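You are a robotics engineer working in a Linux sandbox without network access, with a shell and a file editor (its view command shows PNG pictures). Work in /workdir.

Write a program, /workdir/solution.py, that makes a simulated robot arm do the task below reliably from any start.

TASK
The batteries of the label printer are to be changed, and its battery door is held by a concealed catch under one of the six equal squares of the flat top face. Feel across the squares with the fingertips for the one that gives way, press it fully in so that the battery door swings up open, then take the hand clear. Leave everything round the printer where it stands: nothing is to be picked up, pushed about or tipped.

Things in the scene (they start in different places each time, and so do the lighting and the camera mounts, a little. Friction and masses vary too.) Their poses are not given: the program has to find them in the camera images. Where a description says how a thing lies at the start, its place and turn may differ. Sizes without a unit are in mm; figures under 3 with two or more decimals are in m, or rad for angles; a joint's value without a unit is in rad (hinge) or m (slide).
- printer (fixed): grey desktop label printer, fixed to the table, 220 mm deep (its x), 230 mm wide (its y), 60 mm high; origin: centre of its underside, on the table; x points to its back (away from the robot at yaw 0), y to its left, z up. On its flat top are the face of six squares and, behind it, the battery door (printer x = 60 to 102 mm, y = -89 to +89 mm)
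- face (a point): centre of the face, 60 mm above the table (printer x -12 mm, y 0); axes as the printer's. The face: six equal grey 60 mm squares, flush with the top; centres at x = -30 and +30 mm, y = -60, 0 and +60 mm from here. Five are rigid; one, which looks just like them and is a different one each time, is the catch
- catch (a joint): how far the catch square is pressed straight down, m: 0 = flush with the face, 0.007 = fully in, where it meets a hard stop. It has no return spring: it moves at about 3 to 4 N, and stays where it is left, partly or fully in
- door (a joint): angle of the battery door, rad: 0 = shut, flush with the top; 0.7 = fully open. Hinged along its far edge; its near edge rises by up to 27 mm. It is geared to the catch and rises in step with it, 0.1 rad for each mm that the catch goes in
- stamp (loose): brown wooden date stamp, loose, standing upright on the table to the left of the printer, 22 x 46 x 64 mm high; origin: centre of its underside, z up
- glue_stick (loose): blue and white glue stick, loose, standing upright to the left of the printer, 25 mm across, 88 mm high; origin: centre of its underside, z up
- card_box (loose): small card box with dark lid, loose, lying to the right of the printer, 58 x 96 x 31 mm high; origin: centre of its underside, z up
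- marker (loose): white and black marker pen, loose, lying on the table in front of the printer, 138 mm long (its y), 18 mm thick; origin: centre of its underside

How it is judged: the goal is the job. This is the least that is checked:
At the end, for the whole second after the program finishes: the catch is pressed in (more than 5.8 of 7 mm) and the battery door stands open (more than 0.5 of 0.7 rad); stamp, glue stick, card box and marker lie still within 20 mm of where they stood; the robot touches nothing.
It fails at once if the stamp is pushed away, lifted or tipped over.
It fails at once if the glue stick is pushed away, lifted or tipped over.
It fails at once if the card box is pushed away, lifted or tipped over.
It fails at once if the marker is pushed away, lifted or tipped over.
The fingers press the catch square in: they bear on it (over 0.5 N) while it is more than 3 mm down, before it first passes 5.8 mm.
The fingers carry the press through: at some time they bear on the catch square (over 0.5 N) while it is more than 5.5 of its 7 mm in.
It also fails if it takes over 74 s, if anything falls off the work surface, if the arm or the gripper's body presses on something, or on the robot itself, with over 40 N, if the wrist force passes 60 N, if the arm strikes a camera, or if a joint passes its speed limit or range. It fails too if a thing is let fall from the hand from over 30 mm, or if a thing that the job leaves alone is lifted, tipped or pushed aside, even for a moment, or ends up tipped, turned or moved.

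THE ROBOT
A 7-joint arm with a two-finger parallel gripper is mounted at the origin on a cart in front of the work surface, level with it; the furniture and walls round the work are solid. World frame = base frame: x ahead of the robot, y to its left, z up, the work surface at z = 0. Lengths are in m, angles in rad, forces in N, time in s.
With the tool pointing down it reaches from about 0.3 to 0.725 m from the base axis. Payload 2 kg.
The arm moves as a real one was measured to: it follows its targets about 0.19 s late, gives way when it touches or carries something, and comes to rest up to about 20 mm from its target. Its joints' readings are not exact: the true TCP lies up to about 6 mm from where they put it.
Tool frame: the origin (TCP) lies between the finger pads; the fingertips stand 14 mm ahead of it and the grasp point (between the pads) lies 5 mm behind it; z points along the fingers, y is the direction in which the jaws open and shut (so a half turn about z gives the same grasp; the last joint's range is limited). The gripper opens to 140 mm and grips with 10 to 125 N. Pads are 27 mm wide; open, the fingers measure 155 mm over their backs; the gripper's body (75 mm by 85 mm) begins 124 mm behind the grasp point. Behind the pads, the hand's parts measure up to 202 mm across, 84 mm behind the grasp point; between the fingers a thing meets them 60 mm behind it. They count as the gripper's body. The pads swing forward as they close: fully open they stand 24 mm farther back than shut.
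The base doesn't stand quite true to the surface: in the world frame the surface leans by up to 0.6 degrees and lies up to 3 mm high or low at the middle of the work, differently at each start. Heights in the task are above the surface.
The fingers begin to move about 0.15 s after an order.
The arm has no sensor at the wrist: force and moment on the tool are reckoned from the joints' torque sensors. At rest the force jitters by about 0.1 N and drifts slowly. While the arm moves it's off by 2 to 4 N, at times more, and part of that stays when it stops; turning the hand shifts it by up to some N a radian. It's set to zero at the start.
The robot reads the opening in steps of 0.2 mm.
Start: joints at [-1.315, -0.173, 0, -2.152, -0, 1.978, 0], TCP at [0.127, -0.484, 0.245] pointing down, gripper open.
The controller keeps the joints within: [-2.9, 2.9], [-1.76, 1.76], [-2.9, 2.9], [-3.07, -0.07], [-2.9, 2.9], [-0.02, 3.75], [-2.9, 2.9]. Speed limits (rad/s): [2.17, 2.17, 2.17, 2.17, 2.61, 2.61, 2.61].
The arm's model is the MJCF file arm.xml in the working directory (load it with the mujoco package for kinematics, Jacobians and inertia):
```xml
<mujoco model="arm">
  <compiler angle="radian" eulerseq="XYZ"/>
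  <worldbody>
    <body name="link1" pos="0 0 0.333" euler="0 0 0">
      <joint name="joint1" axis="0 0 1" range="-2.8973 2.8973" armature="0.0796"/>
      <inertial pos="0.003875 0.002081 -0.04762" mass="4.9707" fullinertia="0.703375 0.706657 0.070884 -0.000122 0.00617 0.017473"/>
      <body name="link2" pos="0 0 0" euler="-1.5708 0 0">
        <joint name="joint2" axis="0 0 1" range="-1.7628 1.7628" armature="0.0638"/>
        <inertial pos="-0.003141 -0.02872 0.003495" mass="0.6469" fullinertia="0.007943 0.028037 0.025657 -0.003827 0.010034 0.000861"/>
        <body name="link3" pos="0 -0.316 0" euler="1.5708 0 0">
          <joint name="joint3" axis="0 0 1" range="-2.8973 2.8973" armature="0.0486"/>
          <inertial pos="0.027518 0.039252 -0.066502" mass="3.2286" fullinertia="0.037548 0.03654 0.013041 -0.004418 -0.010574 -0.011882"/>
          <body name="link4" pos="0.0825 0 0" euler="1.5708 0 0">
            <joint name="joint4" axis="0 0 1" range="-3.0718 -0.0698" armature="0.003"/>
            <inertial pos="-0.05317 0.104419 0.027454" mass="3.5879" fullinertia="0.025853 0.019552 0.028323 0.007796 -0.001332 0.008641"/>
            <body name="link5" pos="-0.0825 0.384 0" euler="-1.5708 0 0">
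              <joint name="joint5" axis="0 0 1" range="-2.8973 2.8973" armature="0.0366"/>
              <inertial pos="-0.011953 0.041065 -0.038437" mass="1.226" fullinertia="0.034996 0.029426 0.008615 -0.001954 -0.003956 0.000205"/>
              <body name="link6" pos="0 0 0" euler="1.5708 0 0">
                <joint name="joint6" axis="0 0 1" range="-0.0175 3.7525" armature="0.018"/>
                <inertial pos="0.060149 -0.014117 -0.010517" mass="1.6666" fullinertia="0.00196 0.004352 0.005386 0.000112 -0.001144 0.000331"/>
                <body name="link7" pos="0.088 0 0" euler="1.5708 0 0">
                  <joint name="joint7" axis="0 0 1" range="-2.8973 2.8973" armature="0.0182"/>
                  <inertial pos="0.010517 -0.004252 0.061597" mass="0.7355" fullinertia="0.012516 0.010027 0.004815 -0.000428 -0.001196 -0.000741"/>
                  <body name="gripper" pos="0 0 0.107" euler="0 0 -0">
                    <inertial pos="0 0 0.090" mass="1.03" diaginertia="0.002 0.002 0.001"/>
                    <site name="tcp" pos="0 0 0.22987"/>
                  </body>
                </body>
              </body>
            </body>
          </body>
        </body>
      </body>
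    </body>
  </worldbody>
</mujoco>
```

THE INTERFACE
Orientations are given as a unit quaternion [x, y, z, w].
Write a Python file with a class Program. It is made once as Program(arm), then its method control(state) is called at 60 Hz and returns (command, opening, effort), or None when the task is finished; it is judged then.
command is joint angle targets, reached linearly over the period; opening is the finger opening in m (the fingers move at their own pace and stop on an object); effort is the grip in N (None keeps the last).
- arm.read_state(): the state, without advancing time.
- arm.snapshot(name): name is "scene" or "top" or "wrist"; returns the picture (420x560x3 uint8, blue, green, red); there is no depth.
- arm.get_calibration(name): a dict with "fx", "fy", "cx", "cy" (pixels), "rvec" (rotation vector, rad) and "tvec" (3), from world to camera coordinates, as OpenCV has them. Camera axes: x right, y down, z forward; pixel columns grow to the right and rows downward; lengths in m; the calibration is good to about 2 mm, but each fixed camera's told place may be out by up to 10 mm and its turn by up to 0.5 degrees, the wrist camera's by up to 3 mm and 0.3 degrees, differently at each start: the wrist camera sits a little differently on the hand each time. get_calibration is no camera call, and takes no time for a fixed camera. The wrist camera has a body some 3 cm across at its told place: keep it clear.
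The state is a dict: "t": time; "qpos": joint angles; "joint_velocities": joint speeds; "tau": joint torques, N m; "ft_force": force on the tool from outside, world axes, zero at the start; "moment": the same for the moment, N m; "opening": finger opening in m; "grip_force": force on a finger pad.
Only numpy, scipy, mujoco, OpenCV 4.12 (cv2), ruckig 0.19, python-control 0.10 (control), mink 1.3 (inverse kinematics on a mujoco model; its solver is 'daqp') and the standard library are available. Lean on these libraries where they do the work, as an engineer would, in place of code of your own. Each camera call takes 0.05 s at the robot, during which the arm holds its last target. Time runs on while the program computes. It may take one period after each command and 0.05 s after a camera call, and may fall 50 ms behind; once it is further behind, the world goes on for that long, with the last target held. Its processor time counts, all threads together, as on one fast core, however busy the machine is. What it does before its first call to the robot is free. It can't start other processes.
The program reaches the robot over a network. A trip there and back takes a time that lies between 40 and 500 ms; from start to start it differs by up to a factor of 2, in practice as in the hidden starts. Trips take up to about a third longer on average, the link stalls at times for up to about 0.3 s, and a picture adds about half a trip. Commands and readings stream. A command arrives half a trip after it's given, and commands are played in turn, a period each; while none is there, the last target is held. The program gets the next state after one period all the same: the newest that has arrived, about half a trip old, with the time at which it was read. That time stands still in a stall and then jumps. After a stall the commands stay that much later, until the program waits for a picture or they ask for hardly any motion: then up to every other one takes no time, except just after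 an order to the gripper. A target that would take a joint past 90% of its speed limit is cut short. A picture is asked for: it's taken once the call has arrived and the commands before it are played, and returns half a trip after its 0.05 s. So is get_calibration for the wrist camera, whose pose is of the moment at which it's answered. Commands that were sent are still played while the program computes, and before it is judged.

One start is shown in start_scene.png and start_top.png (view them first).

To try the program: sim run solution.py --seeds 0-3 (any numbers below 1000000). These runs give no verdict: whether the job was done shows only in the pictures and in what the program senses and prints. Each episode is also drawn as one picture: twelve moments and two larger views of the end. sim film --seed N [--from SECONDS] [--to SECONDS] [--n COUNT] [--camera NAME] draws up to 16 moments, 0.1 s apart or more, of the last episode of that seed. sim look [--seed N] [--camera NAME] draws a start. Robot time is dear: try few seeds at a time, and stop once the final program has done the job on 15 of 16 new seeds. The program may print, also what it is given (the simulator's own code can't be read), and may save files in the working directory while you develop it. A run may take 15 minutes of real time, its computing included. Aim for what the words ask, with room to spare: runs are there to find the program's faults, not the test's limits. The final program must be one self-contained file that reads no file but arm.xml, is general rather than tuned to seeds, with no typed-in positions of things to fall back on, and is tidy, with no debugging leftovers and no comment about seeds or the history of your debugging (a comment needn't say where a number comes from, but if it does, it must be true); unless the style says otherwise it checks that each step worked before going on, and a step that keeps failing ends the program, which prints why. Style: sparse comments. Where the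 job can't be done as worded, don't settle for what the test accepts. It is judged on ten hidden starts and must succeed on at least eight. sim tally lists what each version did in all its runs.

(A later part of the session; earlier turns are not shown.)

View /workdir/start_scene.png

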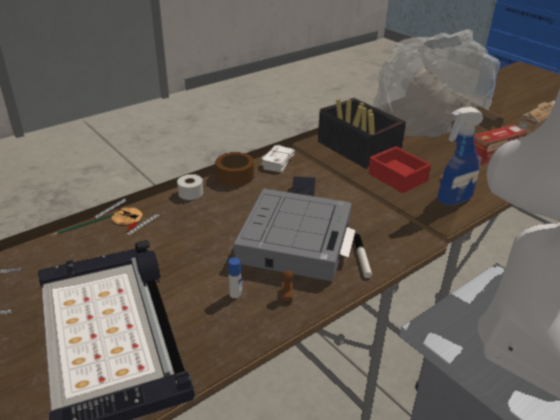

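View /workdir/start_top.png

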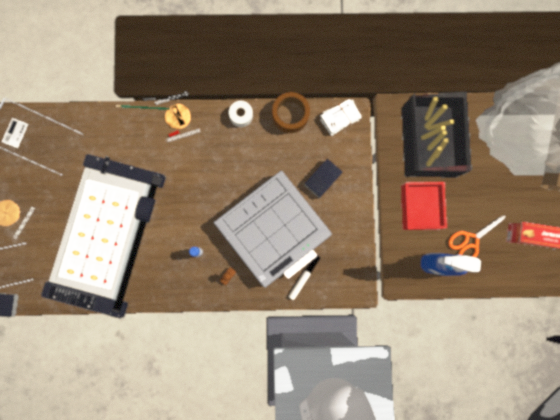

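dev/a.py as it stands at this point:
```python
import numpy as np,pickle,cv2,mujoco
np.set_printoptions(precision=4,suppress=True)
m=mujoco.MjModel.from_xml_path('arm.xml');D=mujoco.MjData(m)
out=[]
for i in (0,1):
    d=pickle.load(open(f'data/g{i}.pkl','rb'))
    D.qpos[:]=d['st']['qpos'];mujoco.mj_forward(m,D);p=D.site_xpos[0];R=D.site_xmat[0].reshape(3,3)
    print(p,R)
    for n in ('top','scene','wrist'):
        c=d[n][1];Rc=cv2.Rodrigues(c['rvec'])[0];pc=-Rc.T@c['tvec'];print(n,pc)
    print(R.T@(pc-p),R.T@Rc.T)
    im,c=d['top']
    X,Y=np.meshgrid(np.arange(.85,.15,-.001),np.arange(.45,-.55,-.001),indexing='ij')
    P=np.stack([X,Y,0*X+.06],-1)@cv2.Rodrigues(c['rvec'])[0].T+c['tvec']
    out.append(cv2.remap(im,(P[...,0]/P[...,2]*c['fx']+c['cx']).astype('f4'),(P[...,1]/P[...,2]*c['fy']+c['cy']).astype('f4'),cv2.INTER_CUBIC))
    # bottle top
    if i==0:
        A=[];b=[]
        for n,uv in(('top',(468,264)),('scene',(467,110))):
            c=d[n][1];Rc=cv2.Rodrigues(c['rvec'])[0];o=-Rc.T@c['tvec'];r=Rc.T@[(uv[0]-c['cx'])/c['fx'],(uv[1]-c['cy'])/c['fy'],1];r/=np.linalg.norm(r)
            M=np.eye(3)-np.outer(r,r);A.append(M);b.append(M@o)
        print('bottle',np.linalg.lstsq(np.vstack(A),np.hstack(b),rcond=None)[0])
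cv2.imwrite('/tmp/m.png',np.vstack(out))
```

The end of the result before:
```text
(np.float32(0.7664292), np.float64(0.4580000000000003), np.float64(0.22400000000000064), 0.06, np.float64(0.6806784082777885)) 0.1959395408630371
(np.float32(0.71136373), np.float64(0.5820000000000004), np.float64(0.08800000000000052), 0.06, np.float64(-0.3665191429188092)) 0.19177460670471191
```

```bash
cd /workdir; time sim run dev/probe.py --seeds 0-1; ls data pics
cat > dev/plot.py <<'E'
import pickle,sys,numpy as np,matplotlib.pyplot as plt
L,im=pickle.load(open(sys.argv[1],'rb'));L=np.array(L);t=L[:,0]
f,a=plt.subplots(4,1,figsize=(18,13))
a[0].plot(t,L[:,3],t,L[:,6]);a[0].set_ylim(.04,.12);a[1].plot(t,(L[:,4:7]-L[:,1:4])*1e3);a[1].set_ylim(-25,25);a[2].plot(t,L[:,7:10])
a[3].plot(L[:,6],L[:,9],'.-',ms=2,lw=.3);a[3].set_xlim(.055,.11)
[x.grid() for x in a];plt.tight_layout();plt.savefig(sys.argv[2],dpi=90)
E
python dev/plot.py data/p2.pkl /tmp/a.png;python dev/plot.py data/p3.pkl /tmp/b.png
python -c "
import pickle,cv2,numpy as np
o=[]
for i in (2,3):
  im=pickle.load(open(f'data/p{i}.pkl','rb'))[1];o.append(np.hstack([im[k][0] for k in ('w0','w1','scene1')]))
cv2.imwrite('/tmp/m.png',np.vstack(o))"
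```

View /tmp/a.png

View /tmp/b.png

View /tmp/m.png

```text
seed 0: ran (54.38 s, 0.18 s of it while the program computed)
  peaks (forces smoothed over 0.04 s; joint_speed as a share of its limit): {'wrist_N': 16.43, 'joint_speed': 0.59}
  printed:
    (np.float32(0.71136373), np.float64(0.5820000000000004), np.float64(0.08800000000000052), 0.06, np.float64(-0.3665191429188092))
seed 1: ran (53.71 s, 0.19 s of it while the program computed)
  peaks (forces smoothed over 0.04 s; joint_speed as a share of its limit): {'wrist_N': 16.59, 'joint_speed': 0.85}
  printed:
    (np.float32(0.7664292), np.float64(0.4580000000000003), np.float64(0.22400000000000064), 0.06, np.float64(0.6806784082777885))
seed 0 drawn, picture: /workdir/pics/film_4_0.png
seed 1 drawn, picture: /workdir/pics/film_4_1.png
2 run
data:
g0.pkl
g1.pkl
p2.pkl
p3.pkl

pics:
film_4_0.png
film_4_1.png
look_1.png
look_2.png
look_3.png
look_4.png
look_5.png
look_6.png
look_7.png
look_8.png

real	0m50.367s
user	0m0.023s
sys	0m0.008s
```

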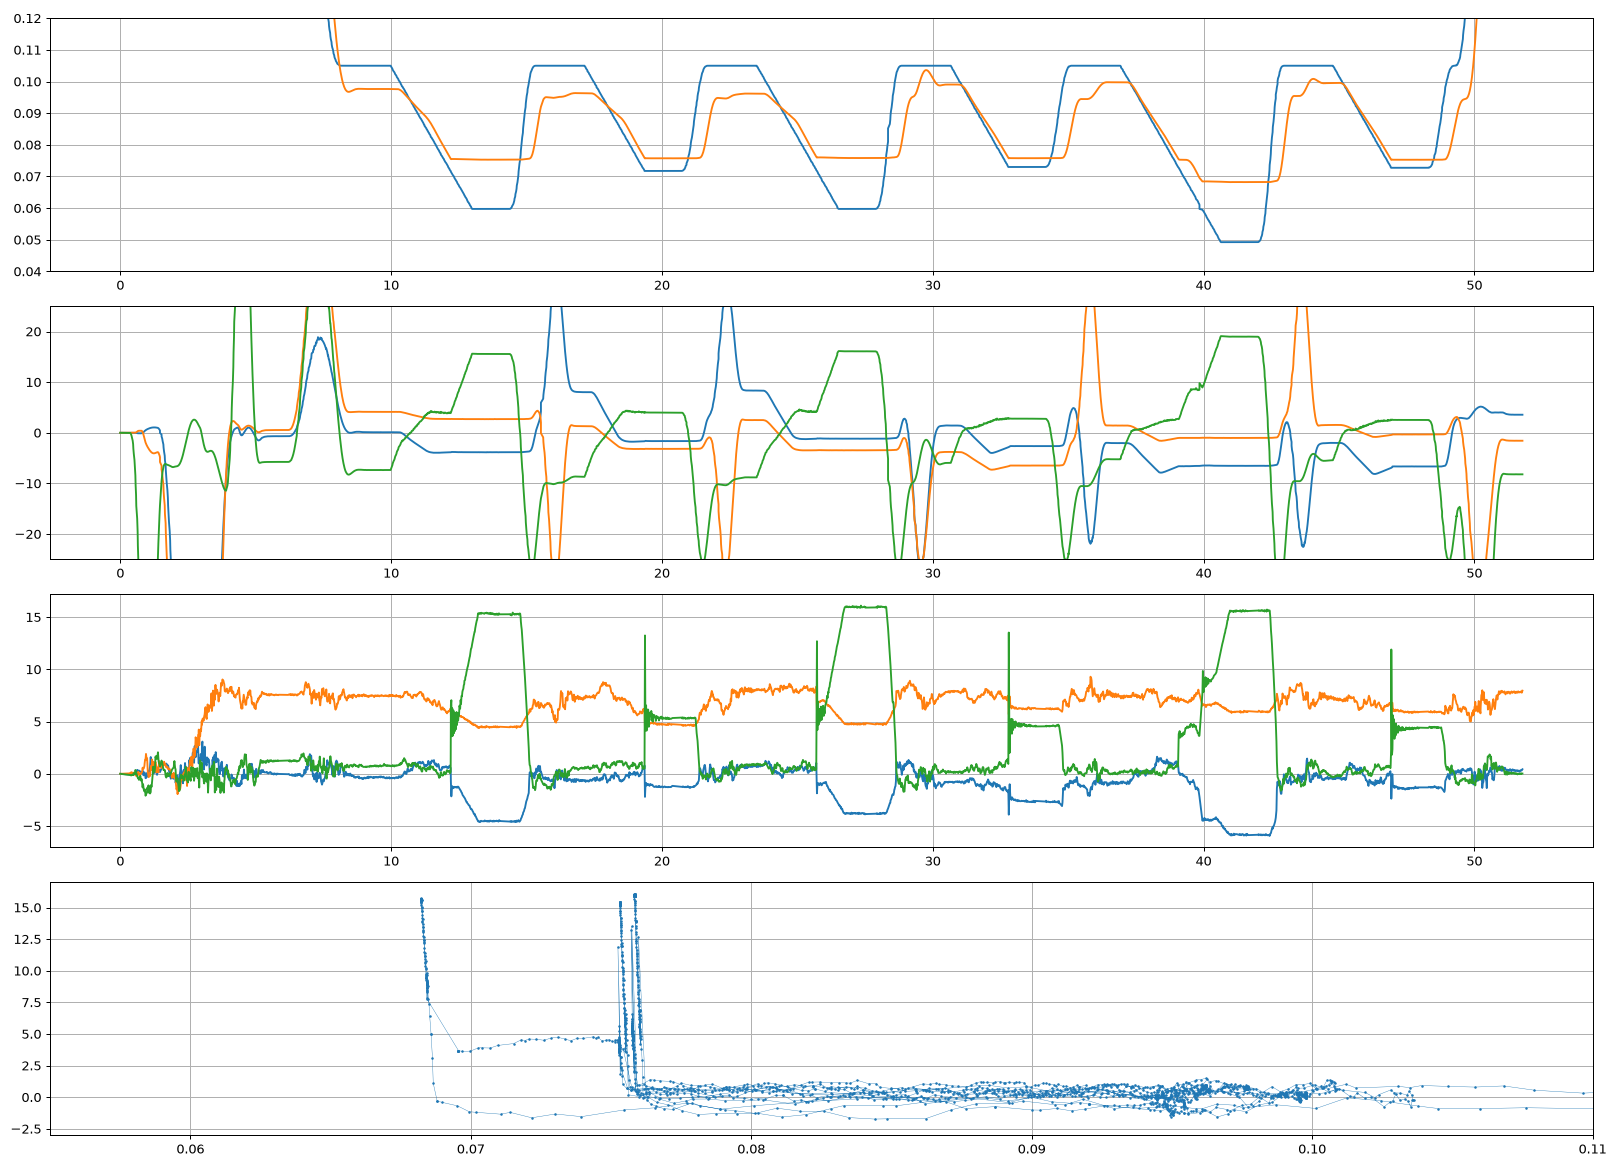

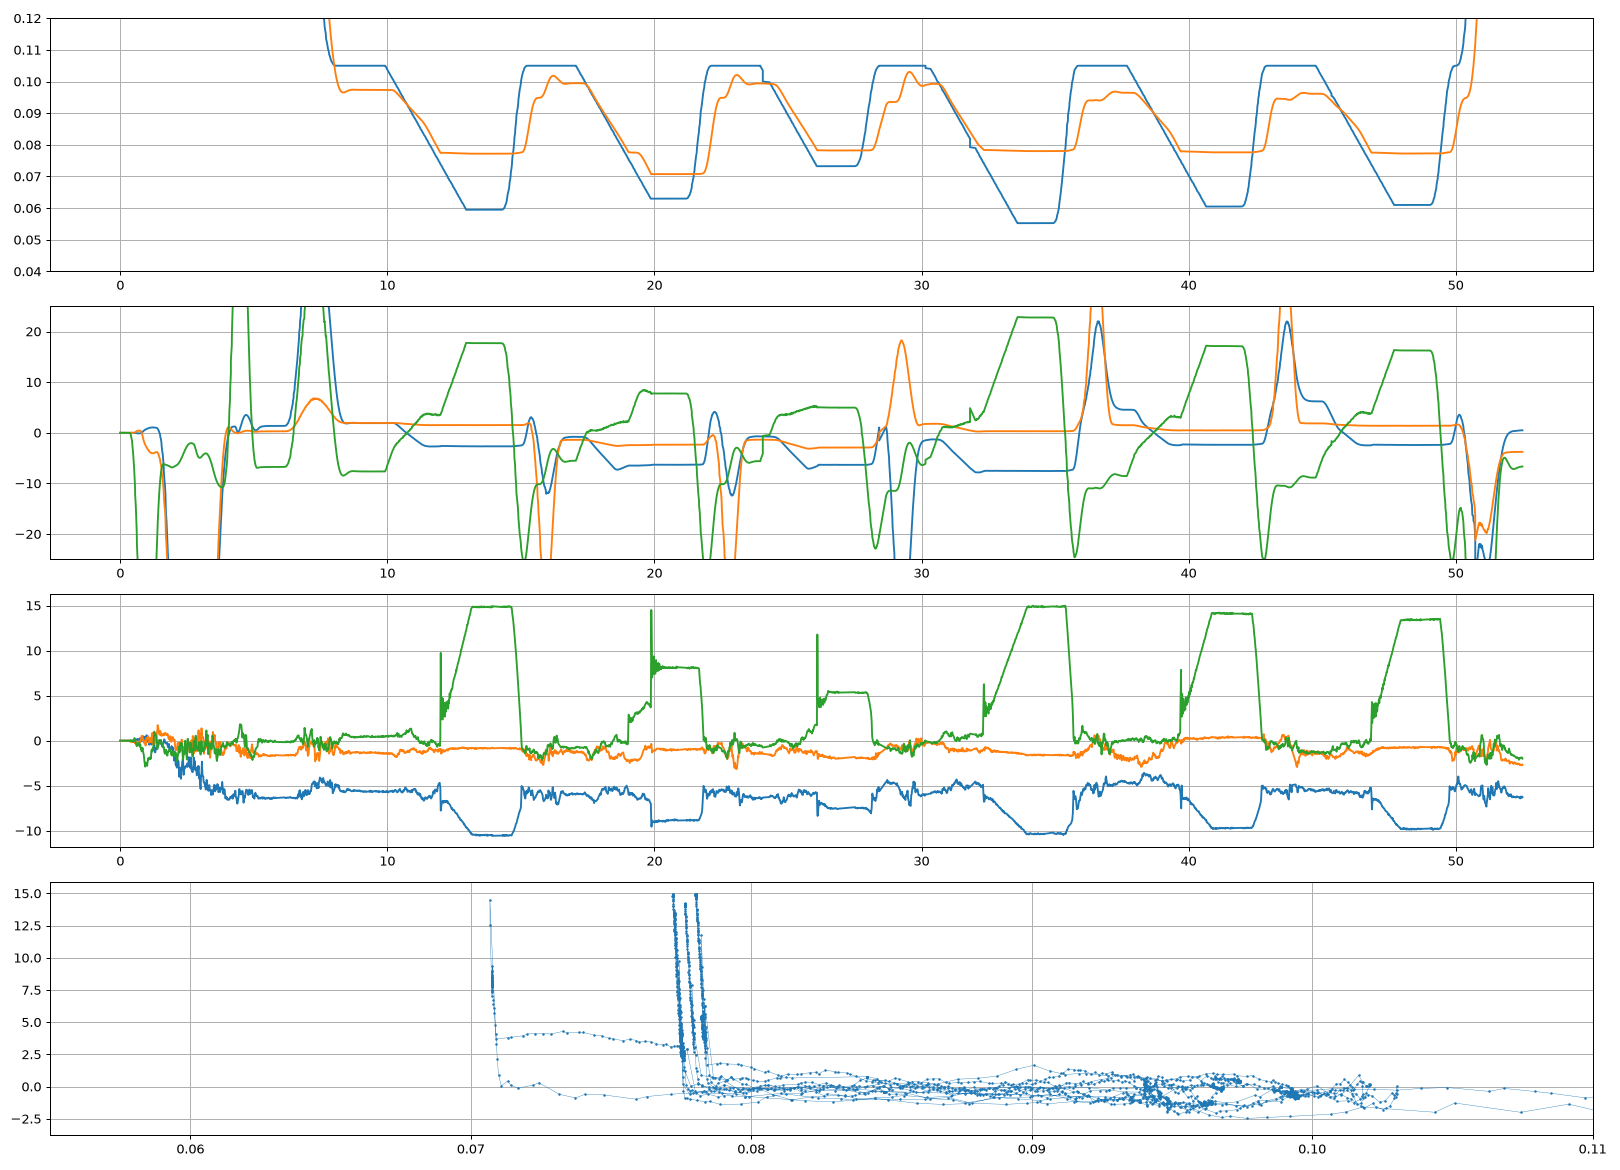

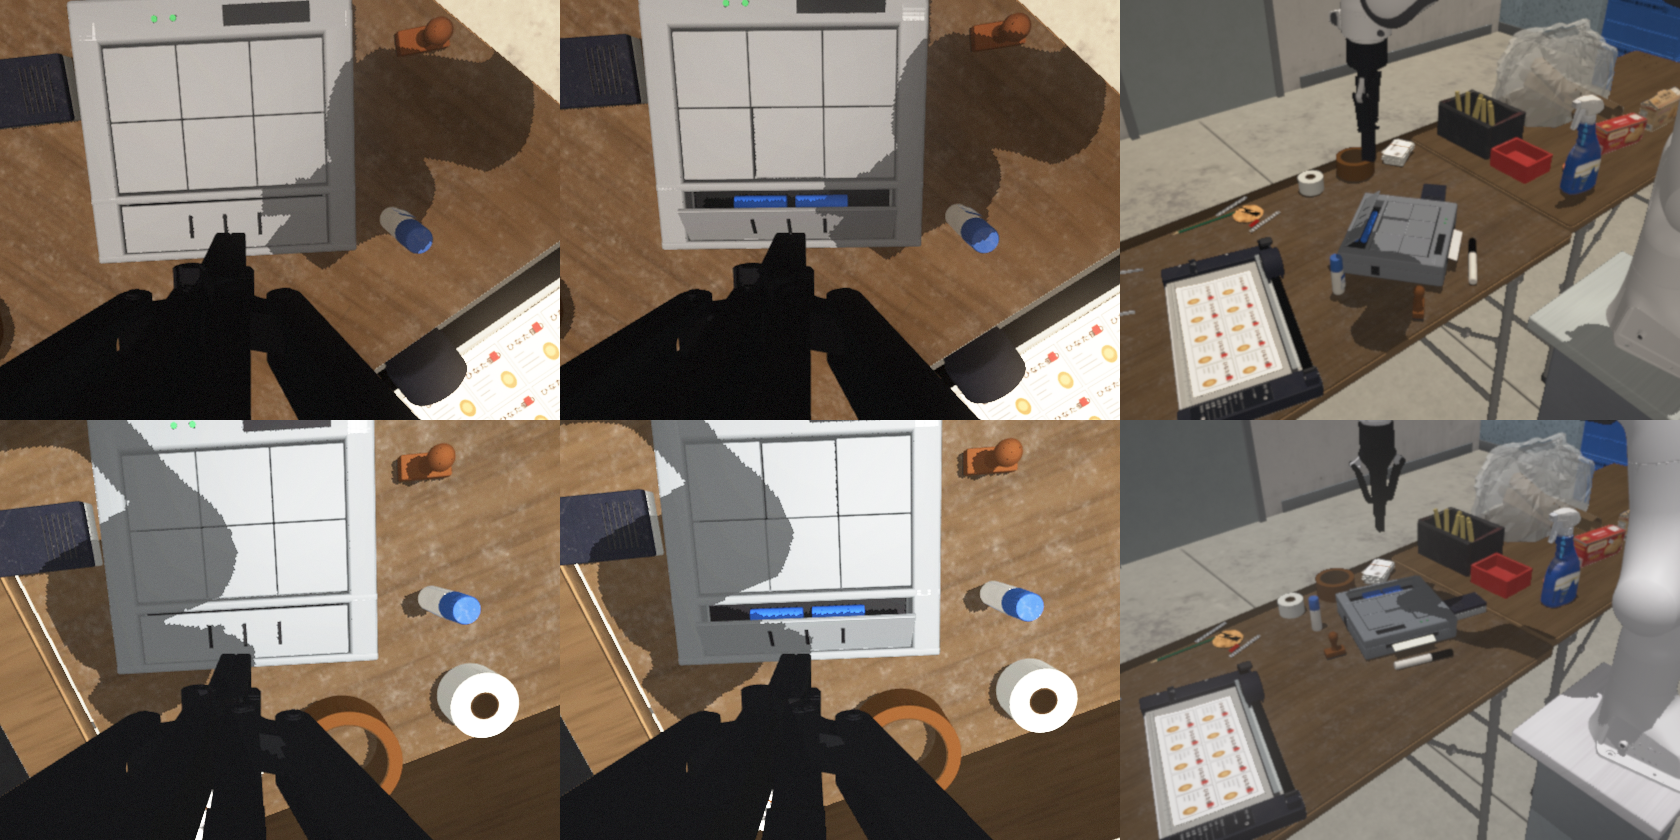

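```bash
cd /workdir; cat > solution.py <<'E'
"""Find the printer's concealed catch by touch, press it in and check that the battery door opened."""
import cv2
import mink
import mujoco
import numpy as np
from ruckig import InputParameter, Ruckig, Synchronization, Trajectory
from scipy.ndimage import map_coordinates
from scipy.optimize import minimize

DT = 1 / 60

# Printer frame: origin at the centre of the top, in m. A pose is (x, y, z, yaw).
TOP_HEIGHT = 0.060
HALF_SIZE = np.array([0.110, 0.115])
SQUARES = [(-0.042, -0.06), (-0.042, 0.0), (-0.042, 0.06), (0.018, 0.06), (0.018, 0.0), (0.018, -0.06)]
SEAMS = ([((x, -0.09), (x, 0.09)) for x in (-0.072, -0.012, 0.048)]
         + [((-0.072, y), (0.048, y)) for y in (-0.09, -0.03, 0.03, 0.09)])
DOOR_HINGE_X, DOOR_LENGTH = 0.102, 0.042
DOOR_OPEN = 0.6
VIEW_POINT = (0.060, 0.0, 0.205)

FINGERTIP = 0.014
GRIP = 40.0
TRANSIT_HEIGHT = 0.37
HOVER = 0.032
CLEAR = 0.085
PRESS_SPEED = 0.015
PRESS_FORCE = 10.0
FORCE_LIMIT = 35.0
MIN_GIVE = 0.004
MIN_DRAG = 2.0
MAX_MISS = 0.012
MIN_SEAM_SCORE = 0.4
DEADLINE = 69.0


class StepFailed(Exception):
    pass


def rotation(angle):
    c, s = np.cos(angle), np.sin(angle)
    return np.array([[c, -s, 0], [s, c, 0], [0, 0, 1]])


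def wrap(angle):
    return (angle + np.pi) % (2 * np.pi) - np.pi


def to_world(pose, points):
    return np.asarray(points) @ rotation(pose[3]).T + pose[:3]


def grid(xs, ys, z=0.0):
    x, y = np.meshgrid(xs, ys, indexing="ij")
    return np.stack([x, y, np.full_like(x, z)], axis=-1)


class Picture:
    def __init__(self, image, calibration):
        self.image = image.astype(np.float32)
        self.calibration = calibration
        self.turn = cv2.Rodrigues(np.asarray(calibration["rvec"], float))[0]
        # Thin dark lines, on a log scale so that they count the same in light and in shadow.
        level = np.log(cv2.GaussianBlur(self.image.mean(axis=2), (0, 0), 0.6) + 10)
        self.lines = np.minimum(cv2.morphologyEx(level, cv2.MORPH_BLACKHAT, np.ones((5, 5))), 0.2)

    def sample(self, layer, points):
        c = self.calibration
        p = points @ self.turn.T + np.ravel(c["tvec"])
        pixels = [p[..., 1] / p[..., 2] * c["fy"] + c["cy"], p[..., 0] / p[..., 2] * c["fx"] + c["cx"]]
        return map_coordinates(layer, pixels, order=1, mode="nearest")


def seam_points():
    """Points on the seams of the face, and for each a step square to its seam."""
    points, across = [], []
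    for (x0, y0), (x1, y1) in SEAMS:
        count = round(np.hypot(x1 - x0, y1 - y0) / 0.004)
        points.append(np.linspace((x0, y0, 0), (x1, y1, 0), count))
        across.append(np.tile((0.007, 0, 0) if x0 == x1 else (0, 0.007, 0), (count, 1)))
    return np.vstack(points), np.vstack(across)


SEAM_POINTS, SEAM_STEPS = seam_points()


def seam_score(picture, pose):
    """Share of the seams' length that shows as a dark line at this pose."""
    on, left, right = (picture.sample(picture.lines, to_world(pose, SEAM_POINTS + k * SEAM_STEPS))
                       for k in (0, 1, -1))
    return np.mean(on > np.maximum(left, right) + 0.02)


def fit_seams(picture, pose, blurs, free):
    """Refine the pose coordinates listed in `free`, from coarse to fine."""
    axes = np.diag([0.003, 0.003, 0.006, 0.03])[free]
    simplex = np.vstack([np.zeros(len(free)), np.eye(len(free))])
    for blur in blurs:
        lines = cv2.GaussianBlur(picture.lines, (0, 0), blur)
        fit = minimize(lambda v: -picture.sample(lines, to_world(pose + v @ axes, SEAM_POINTS)).mean(),
                       simplex[0], method="Nelder-Mead", options={"initial_simplex": simplex, "xatol": 0.03})
        pose = pose + fit.x @ axes
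    return pose


def best_fit(picture, guesses, blurs, free):
    poses = [fit_seams(picture, guess, blurs, free) for guess in guesses]
    pose = max(poses, key=lambda p: seam_score(picture, p))
    return pose if seam_score(picture, pose) > MIN_SEAM_SCORE else None


def outline_matches(picture, count=3):
    """Poses of the likeliest pale, printer-sized rectangles in reach, up to a quarter turn."""
    cell, half = 0.005, 36
    xs, ys = np.arange(0.1, 0.95, cell), np.arange(-0.6, 0.6, cell)
    pale = cv2.GaussianBlur(picture.image.min(axis=2), (0, 0), 0.7)
    plan = picture.sample(pale, grid(xs, ys, TOP_HEIGHT))
    span = np.arange(-half, half + 1) * cell
    yaws = np.radians(np.arange(-45, 45, 3))
    scores = []
    for yaw in yaws:
        outside = (np.abs(grid(span, span) @ rotation(yaw))[..., :2] - HALF_SIZE).max(axis=2)
        template = np.clip(0.5 - outside / cell, 0, 1).astype(np.float32)
        mask = (outside < 0.02).astype(np.float32)
        scores.append(cv2.matchTemplate(plan, template, cv2.TM_CCOEFF_NORMED, mask=mask))
    scores = np.nan_to_num(np.array(scores), posinf=0)
    for _ in range(count):
        k, i, j = np.unravel_index(scores.argmax(), scores.shape)
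        yield np.array([xs[i + half], ys[j + half], TOP_HEIGHT, yaws[k]])
        scores[:, max(i - 10, 0):i + 11, max(j - 10, 0):j + 11] = -1


def find_printer(picture):
    for match in outline_matches(picture):
        guesses = [match + (0, 0, 0, k * np.pi / 2) for k in (0, 1, -1, 2)]
        pose = best_fit(picture, guesses, blurs=(1.0, 0.5), free=[0, 1, 3])
        if pose is not None:
            return pose
    return None


def refine_printer(picture, pose):
    shifts = np.arange(-0.028, 0.029, 0.002)
    guesses = pose + np.pad(grid(shifts, shifts).reshape(-1, 3), ((0, 0), (0, 1)))
    lines = cv2.GaussianBlur(picture.lines, (0, 0), 3)
    guess = max(guesses, key=lambda p: picture.sample(lines, to_world(p, SEAM_POINTS)).mean())
    return best_fit(picture, [guess], blurs=(3.0, 1.0), free=[0, 1, 2, 3])


def door_angle(picture, pose):
    """The angle at which the door's near edge best parts the dark battery bay from the pale door."""
    red = np.log(picture.image[..., 2] + 10)
    angles = np.arange(0, 0.9, 0.01)
    step = np.array([0.0015, 0, 0])
    contrast = []
    for angle in angles:
        edge = grid([DOOR_HINGE_X - DOOR_LENGTH * np.cos(angle)], np.linspace(-0.08, 0.08, 60),
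                    DOOR_LENGTH * np.sin(angle))
        door, bay = (picture.sample(red, to_world(pose, edge + k * step)) for k in (1, -1))
        contrast.append(np.median(door - bay))
    return angles[np.argmax(contrast)] if max(contrast) > 0.3 else 0.0


def profile(start, goal, speed, acceleration):
    """Jerk-limited straight-line samples from start to goal, one per period."""
    request = InputParameter(len(start))
    request.current_position, request.target_position = list(start), list(goal)
    request.max_velocity, request.max_acceleration = list(speed), list(acceleration)
    request.max_jerk = [6 * a for a in acceleration]
    request.synchronization = Synchronization.Phase
    path = Trajectory(len(start))
    Ruckig(len(start)).calculate(request, path)
    for t in np.arange(DT, path.duration + DT, DT):
        yield np.array(path.at_time(min(t, path.duration))[0])


class Kinematics:
    def __init__(self):
        self.model = mujoco.MjModel.from_xml_path("arm.xml")
        self.data = mujoco.MjData(self.model)
        self.configuration = mink.Configuration(self.model)
        self.tool = mink.FrameTask("tcp", "site", position_cost=1.0, orientation_cost=0.5)
        self.elbow = mink.PostureTask(self.model, cost=[0, 0, 0.05, 0, 0, 0, 0])
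        self.elbow.set_target(np.zeros(7))

    def forward(self, joints):
        """Fingertip position and hand yaw."""
        self.data.qpos[:] = joints
        mujoco.mj_kinematics(self.model, self.data)
        site = self.data.site("tcp")
        axes = site.xmat.reshape(3, 3)
        return np.append(site.xpos + FINGERTIP * axes[:, 2], np.arctan2(axes[1, 0], axes[0, 0]))

    def inverse(self, joints, pose):
        """Joints near the given ones that put the fingertips at the pose, pointing down."""
        axes = mink.SO3.from_matrix(rotation(pose[3]) @ np.diag([1.0, -1.0, -1.0]))
        self.tool.set_target(mink.SE3.from_rotation_and_translation(axes, pose[:3] + (0, 0, FINGERTIP)))
        self.configuration.update(joints)
        velocity = mink.solve_ik(self.configuration, [self.tool, self.elbow], DT, "daqp", damping=1e-5)
        return joints + velocity * DT


class Program:
    def __init__(self, arm):
        self.arm = arm
        self.kinematics = Kinematics()
        self.state = arm.read_state()
        self.joints = np.array(self.state["qpos"])
        self.target = self.kinematics.forward(self.joints)
        self.tip = self.target[:3].copy()
        self.stale = 0
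        self.printer = None
        self.aim = np.zeros(3)
        self.guarded = True
        self.steps = self.run()

    def control(self, state):
        self.stale = self.stale + 1 if state["t"] == self.state["t"] else 0
        self.state = state
        self.tip = self.kinematics.forward(state["qpos"])[:3]
        try:
            if self.guarded and np.linalg.norm(state["ft_force"]) > FORCE_LIMIT:
                self.steps.throw(StepFailed("unexpectedly high force on the hand"))
            elif self.guarded and state["t"] > DEADLINE:
                self.steps.throw(StepFailed("out of time"))
            else:
                next(self.steps)
        except StopIteration:
            return None
        return self.joints, 0.0, GRIP

    def run(self):
        try:
            yield from self.open_door()
        except StepFailed as reason:
            self.guarded = False
            print(f"Stopped: {reason}")
            yield from self.rise_to(max(self.target[2], TOP_HEIGHT + CLEAR))

    def open_door(self):
        yield from self.locate()
        yield from self.approach()
        yield from self.inspect()
        if self.state["opening"] > 0.004:
            raise StepFailed("the fingers did not shut")
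        stops = {}
        for square in SQUARES:
            stops[square], drag = yield from self.feel(square)
            lowest = min(stops, key=stops.get)
            others = [height for other, height in stops.items() if other != lowest]
            if others and np.median(others) - stops[lowest] > MIN_GIVE:
                yield from self.confirm(lowest, np.median(others) - stops[lowest])
                return
            # The first square has no other to be compared with, only the drag felt on the way in.
            if not others and drag > MIN_DRAG:
                angle = yield from self.inspect()
                if angle > DOOR_OPEN:
                    print(f"Square {square} gave way at {drag:.1f} N; door open {angle:.2f} rad")
                    return
        raise StepFailed("none of the six squares gave way")

    def confirm(self, catch, give):
        angle = yield from self.inspect()
        if angle <= DOOR_OPEN:
            yield from self.feel(catch, 1.6 * PRESS_FORCE)
            angle = yield from self.inspect()
        if angle <= DOOR_OPEN:
            raise StepFailed(f"square {catch} gave way, but the door is open only {angle:.2f} rad")
        print(f"Square {catch} gave way by {give * 1000:.1f} mm; door open {angle:.2f} rad")

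    def photograph(self, camera):
        return Picture(self.arm.snapshot(camera), self.arm.get_calibration(camera))

    def locate(self):
        for camera in ("top", "top", "scene"):
            self.printer = find_printer(self.photograph(camera))
            yield
            if self.printer is not None:
                return
        raise StepFailed("the printer was not found in the fixed cameras' pictures")

    def approach(self):
        """Rise above the clutter and swing round the base towards the printer."""
        yield from self.rise_to(TRANSIT_HEIGHT)
        yield from self.wait_for(lambda: self.tip[2] > TRANSIT_HEIGHT - 0.04, "the hand did not rise")
        bearing = np.arctan2(self.printer[1], self.printer[0])
        for angle in profile(self.joints[:1], [bearing], [1.0], [1.8]):
            self.joints = np.concatenate([angle, self.joints[1:]])
            yield
        self.target = self.kinematics.forward(self.joints)

    def inspect(self):
        """Take the hand clear, update the printer's pose from the wrist camera and return the door's angle."""
        yield from self.rise_to(max(self.target[2], self.printer[2] + CLEAR))
        for shift in (0.0, 0.025, -0.025):
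            yield from self.move(to_world(self.printer, np.add(VIEW_POINT, (0, shift, 0))), self.printer[3])
            yield from self.settle()
            picture = self.photograph("wrist")
            pose = refine_printer(picture, self.printer)
            if pose is not None and abs(pose[2] - TOP_HEIGHT) < 0.02:
                self.printer = pose
                return door_angle(picture, pose)
        raise StepFailed("the wrist camera could not make out the six squares")

    def feel(self, square, force=PRESS_FORCE):
        """Press the middle of a square and lift off; return the height of its stop and the drag before it."""
        centre = to_world(self.printer, (*square, 0))
        for _ in range(3):
            hover = centre + self.aim + (0, 0, HOVER)
            if self.target[2] > centre[2] + CLEAR:
                yield from self.move(centre + self.aim + (0, 0, CLEAR), self.printer[3])
            yield from self.move(hover, self.printer[3])
            yield from self.settle()
            stop, drag = yield from self.press(centre[2], force)
            miss = (stop - centre)[:2]
            self.aim[:2] -= 0.6 * miss
            yield from self.rise_to(hover[2])
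            yield from self.wait_for(lambda: self.tip[2] > stop[2] + 0.008, "the fingers did not lift off")
            if np.linalg.norm(miss) < MAX_MISS:
                return stop[2], drag
        raise StepFailed(f"the fingers kept landing off the middle of square {square}")

    def press(self, surface, force):
        """Creep down until the fingers rest against something with the given force."""
        heights, loads = [], []
        rest = self.state["ft_force"][2]
        held = 0
        while held < 18:
            if not self.stale:
                heights.append(self.tip[2])
                loads.append(self.state["ft_force"][2] - rest)
            loaded = len(loads) > 9 and np.median(loads[-9:]) > force
            if loaded and not self.stale:
                held = held + 1 if heights[-9] - heights[-1] < 0.0005 else 0
            elif not loaded and self.stale < 4:
                held = 0
                self.set_target(self.target - (0, 0, PRESS_SPEED * DT, 0))
            if self.tip[2] < surface - 0.022 or self.target[2] < surface - 0.06:
                raise StepFailed("the fingers met no firm surface where the face should be")
            yield
        above, loads = np.array(heights) - self.tip[2], np.array(loads)
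        stroke, air = loads[(above > 0.0015) & (above < 0.006)], loads[(above > 0.008) & (above < 0.014)]
        drag = np.median(stroke) - np.median(air) if len(stroke) and len(air) else 0.0
        return self.tip, drag

    def set_target(self, pose):
        joints = self.kinematics.inverse(self.joints, pose)
        if self.guarded and np.linalg.norm(self.kinematics.forward(joints)[:3] - pose[:3]) > 0.005:
            raise StepFailed("the target is out of reach")
        self.joints, self.target = joints, pose

    def move(self, position, yaw):
        goal = np.append(position, self.target[3] + wrap(yaw - self.target[3]))
        for pose in profile(self.target, goal, [0.22, 0.22, 0.22, 0.9], [0.6, 0.6, 0.6, 2.0]):
            self.set_target(pose)
            yield

    def rise_to(self, height):
        yield from self.move([*self.target[:2], height], self.target[3])

    def wait_for(self, condition, failure, readings=1):
        deadline, count = self.state["t"] + 4.0, 0
        while count < readings:
            if self.state["t"] > deadline:
                raise StepFailed(failure)
            yield
            if not self.stale:
                count = count + 1 if condition() else 0

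    def settle(self):
        def at_rest():
            return (np.linalg.norm(self.tip - self.target[:3]) < 0.03
                    and np.abs(self.state["joint_velocities"]).max() < 0.015)

        yield from self.wait_for(at_rest, "the arm did not come to rest at its target", readings=10)
E
cat > dev/t.py <<'E'
import sys,pickle,time,glob;sys.path.insert(0,'.')
from solution import *
np.set_printoptions(precision=4,suppress=True)
for i in (2,3):
    im=pickle.load(open(f'data/p{i}.pkl','rb'))[1]
    t=time.process_time();P=Picture(*im['top']);p=find_printer(P);print(p,time.process_time()-t,seam_score(P,p))
    for m in outline_matches(P):
        print('  ',m,[round(seam_score(P,fit_seams(P,m+(0,0,0,k*np.pi/2),(1,.5),[0,1,3])),2) for k in (0,1,-1,2)])
    for k in ('w0','w1'):
        t=time.process_time();P=Picture(*im[k]);q=refine_printer(P,p);print(k,q,seam_score(P,q),door_angle(P,q),time.process_time()-t)
    d=pickle.load(open(f'data/g{3-i}.pkl','rb'));P=Picture(*d['scene']);p=find_printer(P);print('scene',p, p is not None and seam_score(P,p))
E
python dev/t.py
```

```text
[0.4604 0.227  0.06   0.68  ] 0.2129027440000002 0.9294117647058824
   [0.46   0.225  0.06   0.6807] [np.float64(0.93), np.float64(0.42), np.float64(0.42), np.float64(0.42)]
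   [0.405  0.185  0.06   0.6283] [np.float64(0.57), np.float64(0.07), np.float64(0.07), np.float64(0.44)]
   [0.515  0.265  0.06   0.6283] [np.float64(0.69), np.float64(0.12), np.float64(0.07), np.float64(0.3)]
w0 [0.4778 0.2083 0.0653 0.7092] 0.9450980392156862 0.0 0.04803279700000007
w1 [0.4777 0.2082 0.0649 0.7099] 0.9254901960784314 0.6 0.04802927700000015
scene [ 0.5584  0.0864  0.06   -0.3504] 0.5764705882352941
[ 0.5868  0.0846  0.06   -0.3473] 0.20637975799999997 0.5764705882352941
   [ 0.585   0.085   0.06   -0.3665] [np.float64(0.58), np.float64(0.35), np.float64(0.35), np.float64(0.43)]
   [ 0.52    0.11    0.06   -0.3665] [np.float64(0.56), np.float64(0.34), np.float64(0.2), np.float64(0.44)]
   [0.53   0.055  0.06   0.1047] [np.float64(0.15), np.float64(0.14), np.float64(0.21), np.float64(0.68)]
w0 [ 0.5761  0.0786  0.0669 -0.3093] 0.9333333333333333 0.0 0.049404127999999936
w1 [ 0.5759  0.0785  0.0664 -0.3091] 0.9372549019607843 0.59 0.04887015700000008
scene [ 0.4474  0.2072  0.06   -2.4622] 0.803921568627451
```

```bash
cd /workdir; cat > dev/t2.py <<'E'
import sys,pickle,time,glob;sys.path.insert(0,'.')
from solution import *
rows=[]
def rect(P,p):
    G=to_world(p,grid(np.arange(.13,-.13,-.0005),np.arange(.13,-.13,-.0005)))
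    I=np.dstack([P.sample(P.image[...,c],G) for c in range(3)]).astype('u1').copy()
    for s in SEAM_POINTS: cv2.circle(I,(int(round((.13-s[1])/.0005)),int(round((.13-s[0])/.0005))),1,(0,0,255),-1)
    for k in range(0,520,20): cv2.line(I,(0,k),(8,k),(0,255,0));cv2.line(I,(k,511),(k,519),(0,255,0))
    return I
for i in (2,3):
    im=pickle.load(open(f'data/p{i}.pkl','rb'))[1]
    P=Picture(*im['top']);p=find_printer(P);r=[rect(P,p)]
    for k in ('w0','w1'):
        P=Picture(*im[k]);q=refine_printer(P,p);r.append(rect(P,q))
    rows.append(np.hstack(r))
cv2.imwrite('/tmp/m.png',np.vstack(rows))
E
python dev/t2.py
```

View /tmp/m.png

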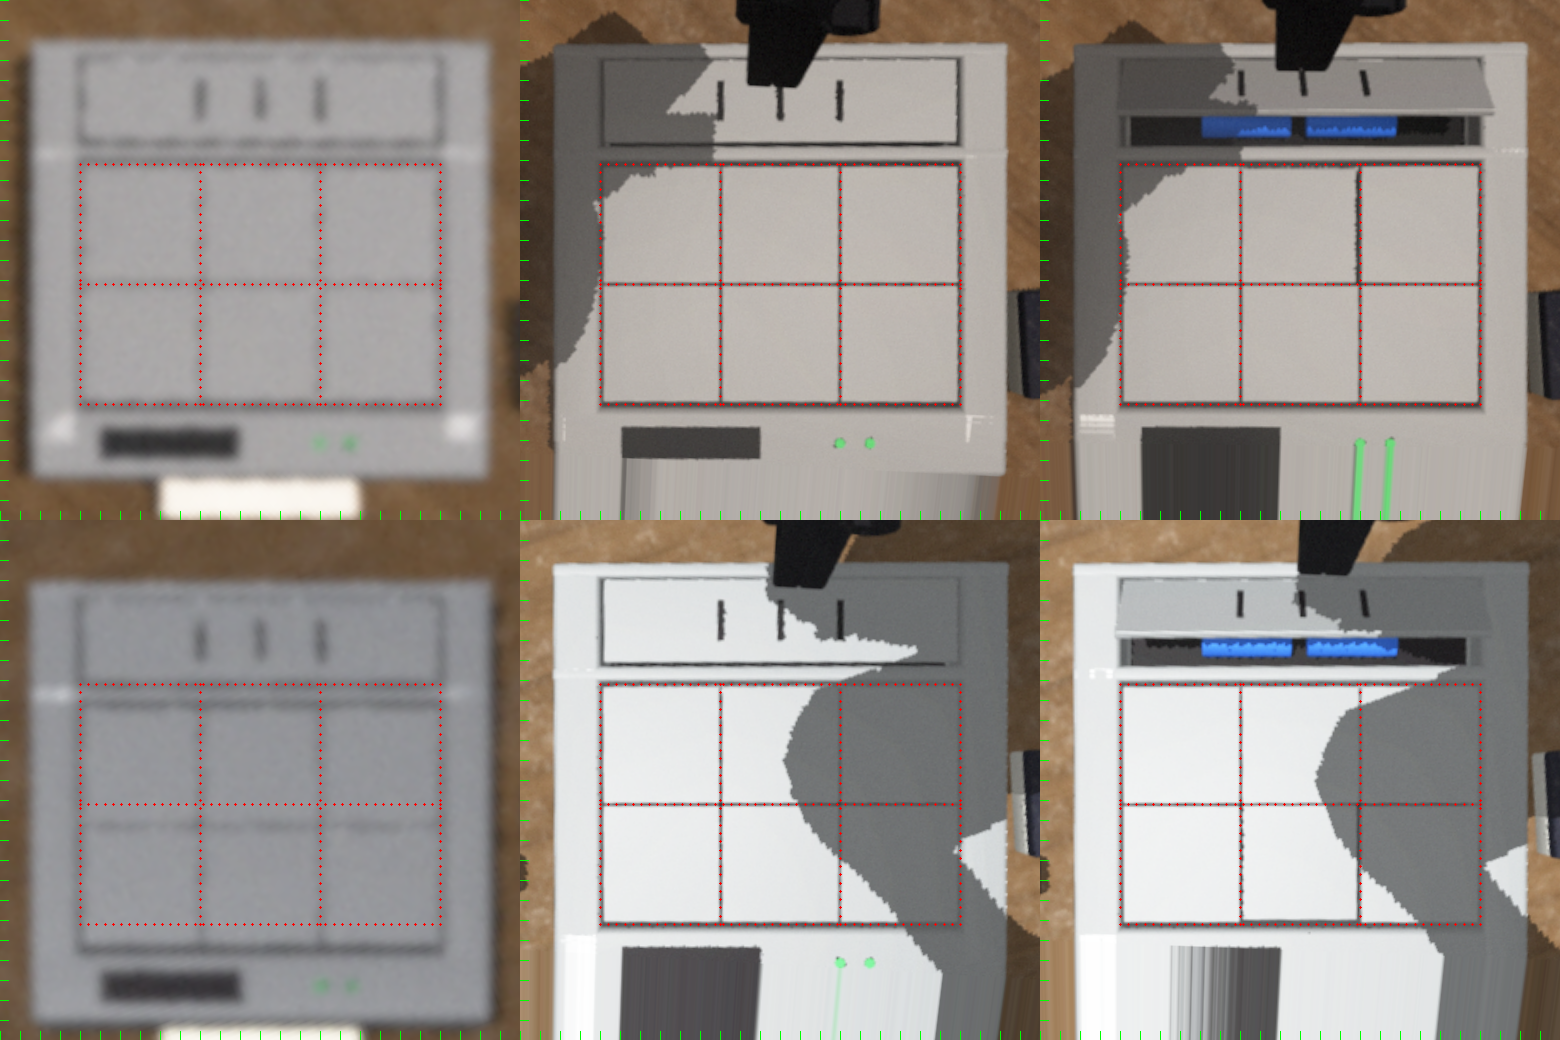

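```bash
cd /workdir; python - <<'E'
s=open('solution.py').read()
a=s.index('def fit_seams');b=s.index('def outline_matches')
s=s[:a]+'''def fit_seams(picture, pose, reach, blur, free):
    """Search up to `reach` round the pose for the seams, then refine the coordinates listed in `free`."""
    coarse, fine = (cv2.GaussianBlur(picture.lines, (0, 0), sigma) for sigma in (blur, blur / 2.5))
    span = np.arange(-reach, reach, 0.0025)
    shifts = grid(span, span).reshape(-1, 1, 3)
    darkness = picture.sample(coarse, to_world(pose, SEAM_POINTS) + shifts).mean(axis=1)
    pose = pose + np.append(shifts[darkness.argmax()], 0)
    axes = np.diag([0.003, 0.003, 0.006, 0.03])[free]
    simplex = np.vstack([np.zeros(len(free)), np.eye(len(free))])
    for lines in (coarse, fine):
        fit = minimize(lambda v: -picture.sample(lines, to_world(pose + v @ axes, SEAM_POINTS)).mean(),
                       simplex[0], method="Nelder-Mead", options={"initial_simplex": simplex, "xatol": 0.03})
        pose = pose + fit.x @ axes
    return pose


def shows_display(picture, pose):
    """The dark display at the front left tells which way the printer faces."""
    patch = grid(np.linspace(-0.095, -0.088, 4), np.linspace(0.02, 0.07, 12))
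    left, right = (np.median(picture.sample(picture.image[..., 1], to_world(pose, patch * (1, side, 1))))
                   for side in (1, -1))
    return left < 0.7 * right


'''+s[b:]
a=s.index('def find_printer');b=s.index('def door_angle')
s=s[:a]+'''def find_printer(picture):
    for match in outline_matches(picture):
        poses = [fit_seams(picture, match + (0, 0, 0, k * np.pi / 2), reach=0.025, blur=1.0, free=[0, 1, 3])
                 for k in (0, 1, -1, 2)]
        poses = [p for p in poses if shows_display(picture, p) and seam_score(picture, p) > 0.65]
        if poses:
            return max(poses, key=lambda p: seam_score(picture, p))
    return None


def refine_printer(picture, pose):
    pose = fit_seams(picture, pose, reach=0.05, blur=3.0, free=[0, 1, 2, 3])
    return pose if seam_score(picture, pose) > 0.78 and abs(pose[2] - TOP_HEIGHT) < 0.02 else None


'''+s[b:]
s=s.replace('MIN_SEAM_SCORE = 0.4\n','')
s=s.replace('DOOR_HINGE_X, DOOR_LENGTH = 0.102, 0.042','DOOR_HINGE_X, DOOR_LENGTH, DOOR_THICKNESS = 0.102, 0.042, 0.003')
s=s.replace('''        edge = grid([DOOR_HINGE_X - DOOR_LENGTH * np.cos(angle)], np.linspace(-0.08, 0.08, 60),
                    DOOR_LENGTH * np.sin(angle))
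''','''        back, up, _ = rotation(-angle) @ (-DOOR_LENGTH, -DOOR_THICKNESS, 0)
        edge = grid([DOOR_HINGE_X + back], np.linspace(-0.08, 0.08, 60), up)
''')
s=s.replace("if pose is not None and abs(pose[2] - TOP_HEIGHT) < 0.02:\n                self","if pose is not None:\n                self")
s=s.replace('''for shift in (0.0, 0.025, -0.025):
            yield from self.move(to_world(self.printer, np.add(VIEW_POINT, (0, shift, 0))), self.printer[3])''','''for view in VIEW_POINTS:
            yield from self.move(to_world(self.printer, view), self.printer[3])''')
s=s.replace("VIEW_POINT = (0.060, 0.0, 0.205)","VIEW_POINTS = [(0.06, 0.0, 0.205), (0.03, 0.03, 0.22), (0.07, -0.03, 0.19)]")
open('solution.py','w').write(s)
t=open('dev/t.py').read().replace("(1,.5),[0,1,3]",".025,1.,[0,1,3]");open('dev/t.py','w').write(t)
E
python dev/t.py
```

```text
[0.4605 0.227  0.06   0.6806] 0.225317663 0.9294117647058824
   [0.46   0.225  0.06   0.6807] [np.float64(0.93), np.float64(0.74), np.float64(0.42), np.float64(0.93)]
   [0.405  0.185  0.06   0.6283] [np.float64(0.57), np.float64(0.33), np.float64(0.35), np.float64(0.57)]
   [0.515  0.265  0.06   0.6283] [np.float64(0.69), np.float64(0.49), np.float64(0.49), np.float64(0.69)]
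w0 [0.4778 0.2084 0.0653 0.7097] 0.9450980392156862 0.0 0.0594042159999999
w1 [0.4777 0.2082 0.0651 0.71  ] 0.9254901960784314 0.68 0.043147312999999965
scene None False
[ 0.576   0.0885  0.06   -0.3448] 0.21479275499999995 0.9450980392156862
   [ 0.585   0.085   0.06   -0.3665] [np.float64(0.95), np.float64(0.76), np.float64(0.76), np.float64(0.95)]
   [ 0.52    0.11    0.06   -0.3665] [np.float64(0.56), np.float64(0.69), np.float64(0.68), np.float64(0.56)]
   [0.53   0.055  0.06   0.1047] [np.float64(0.09), np.float64(0.15), np.float64(0.15), np.float64(0.31)]
w0 [ 0.5761  0.0785  0.0669 -0.3093] 0.9333333333333333 0.02 0.043714194000000095
w1 [ 0.576   0.0785  0.0664 -0.3093] 0.9372549019607843 0.66 0.04376881399999988
scene [0.4662 0.2222 0.06   0.6791] 0.803921568627451
```

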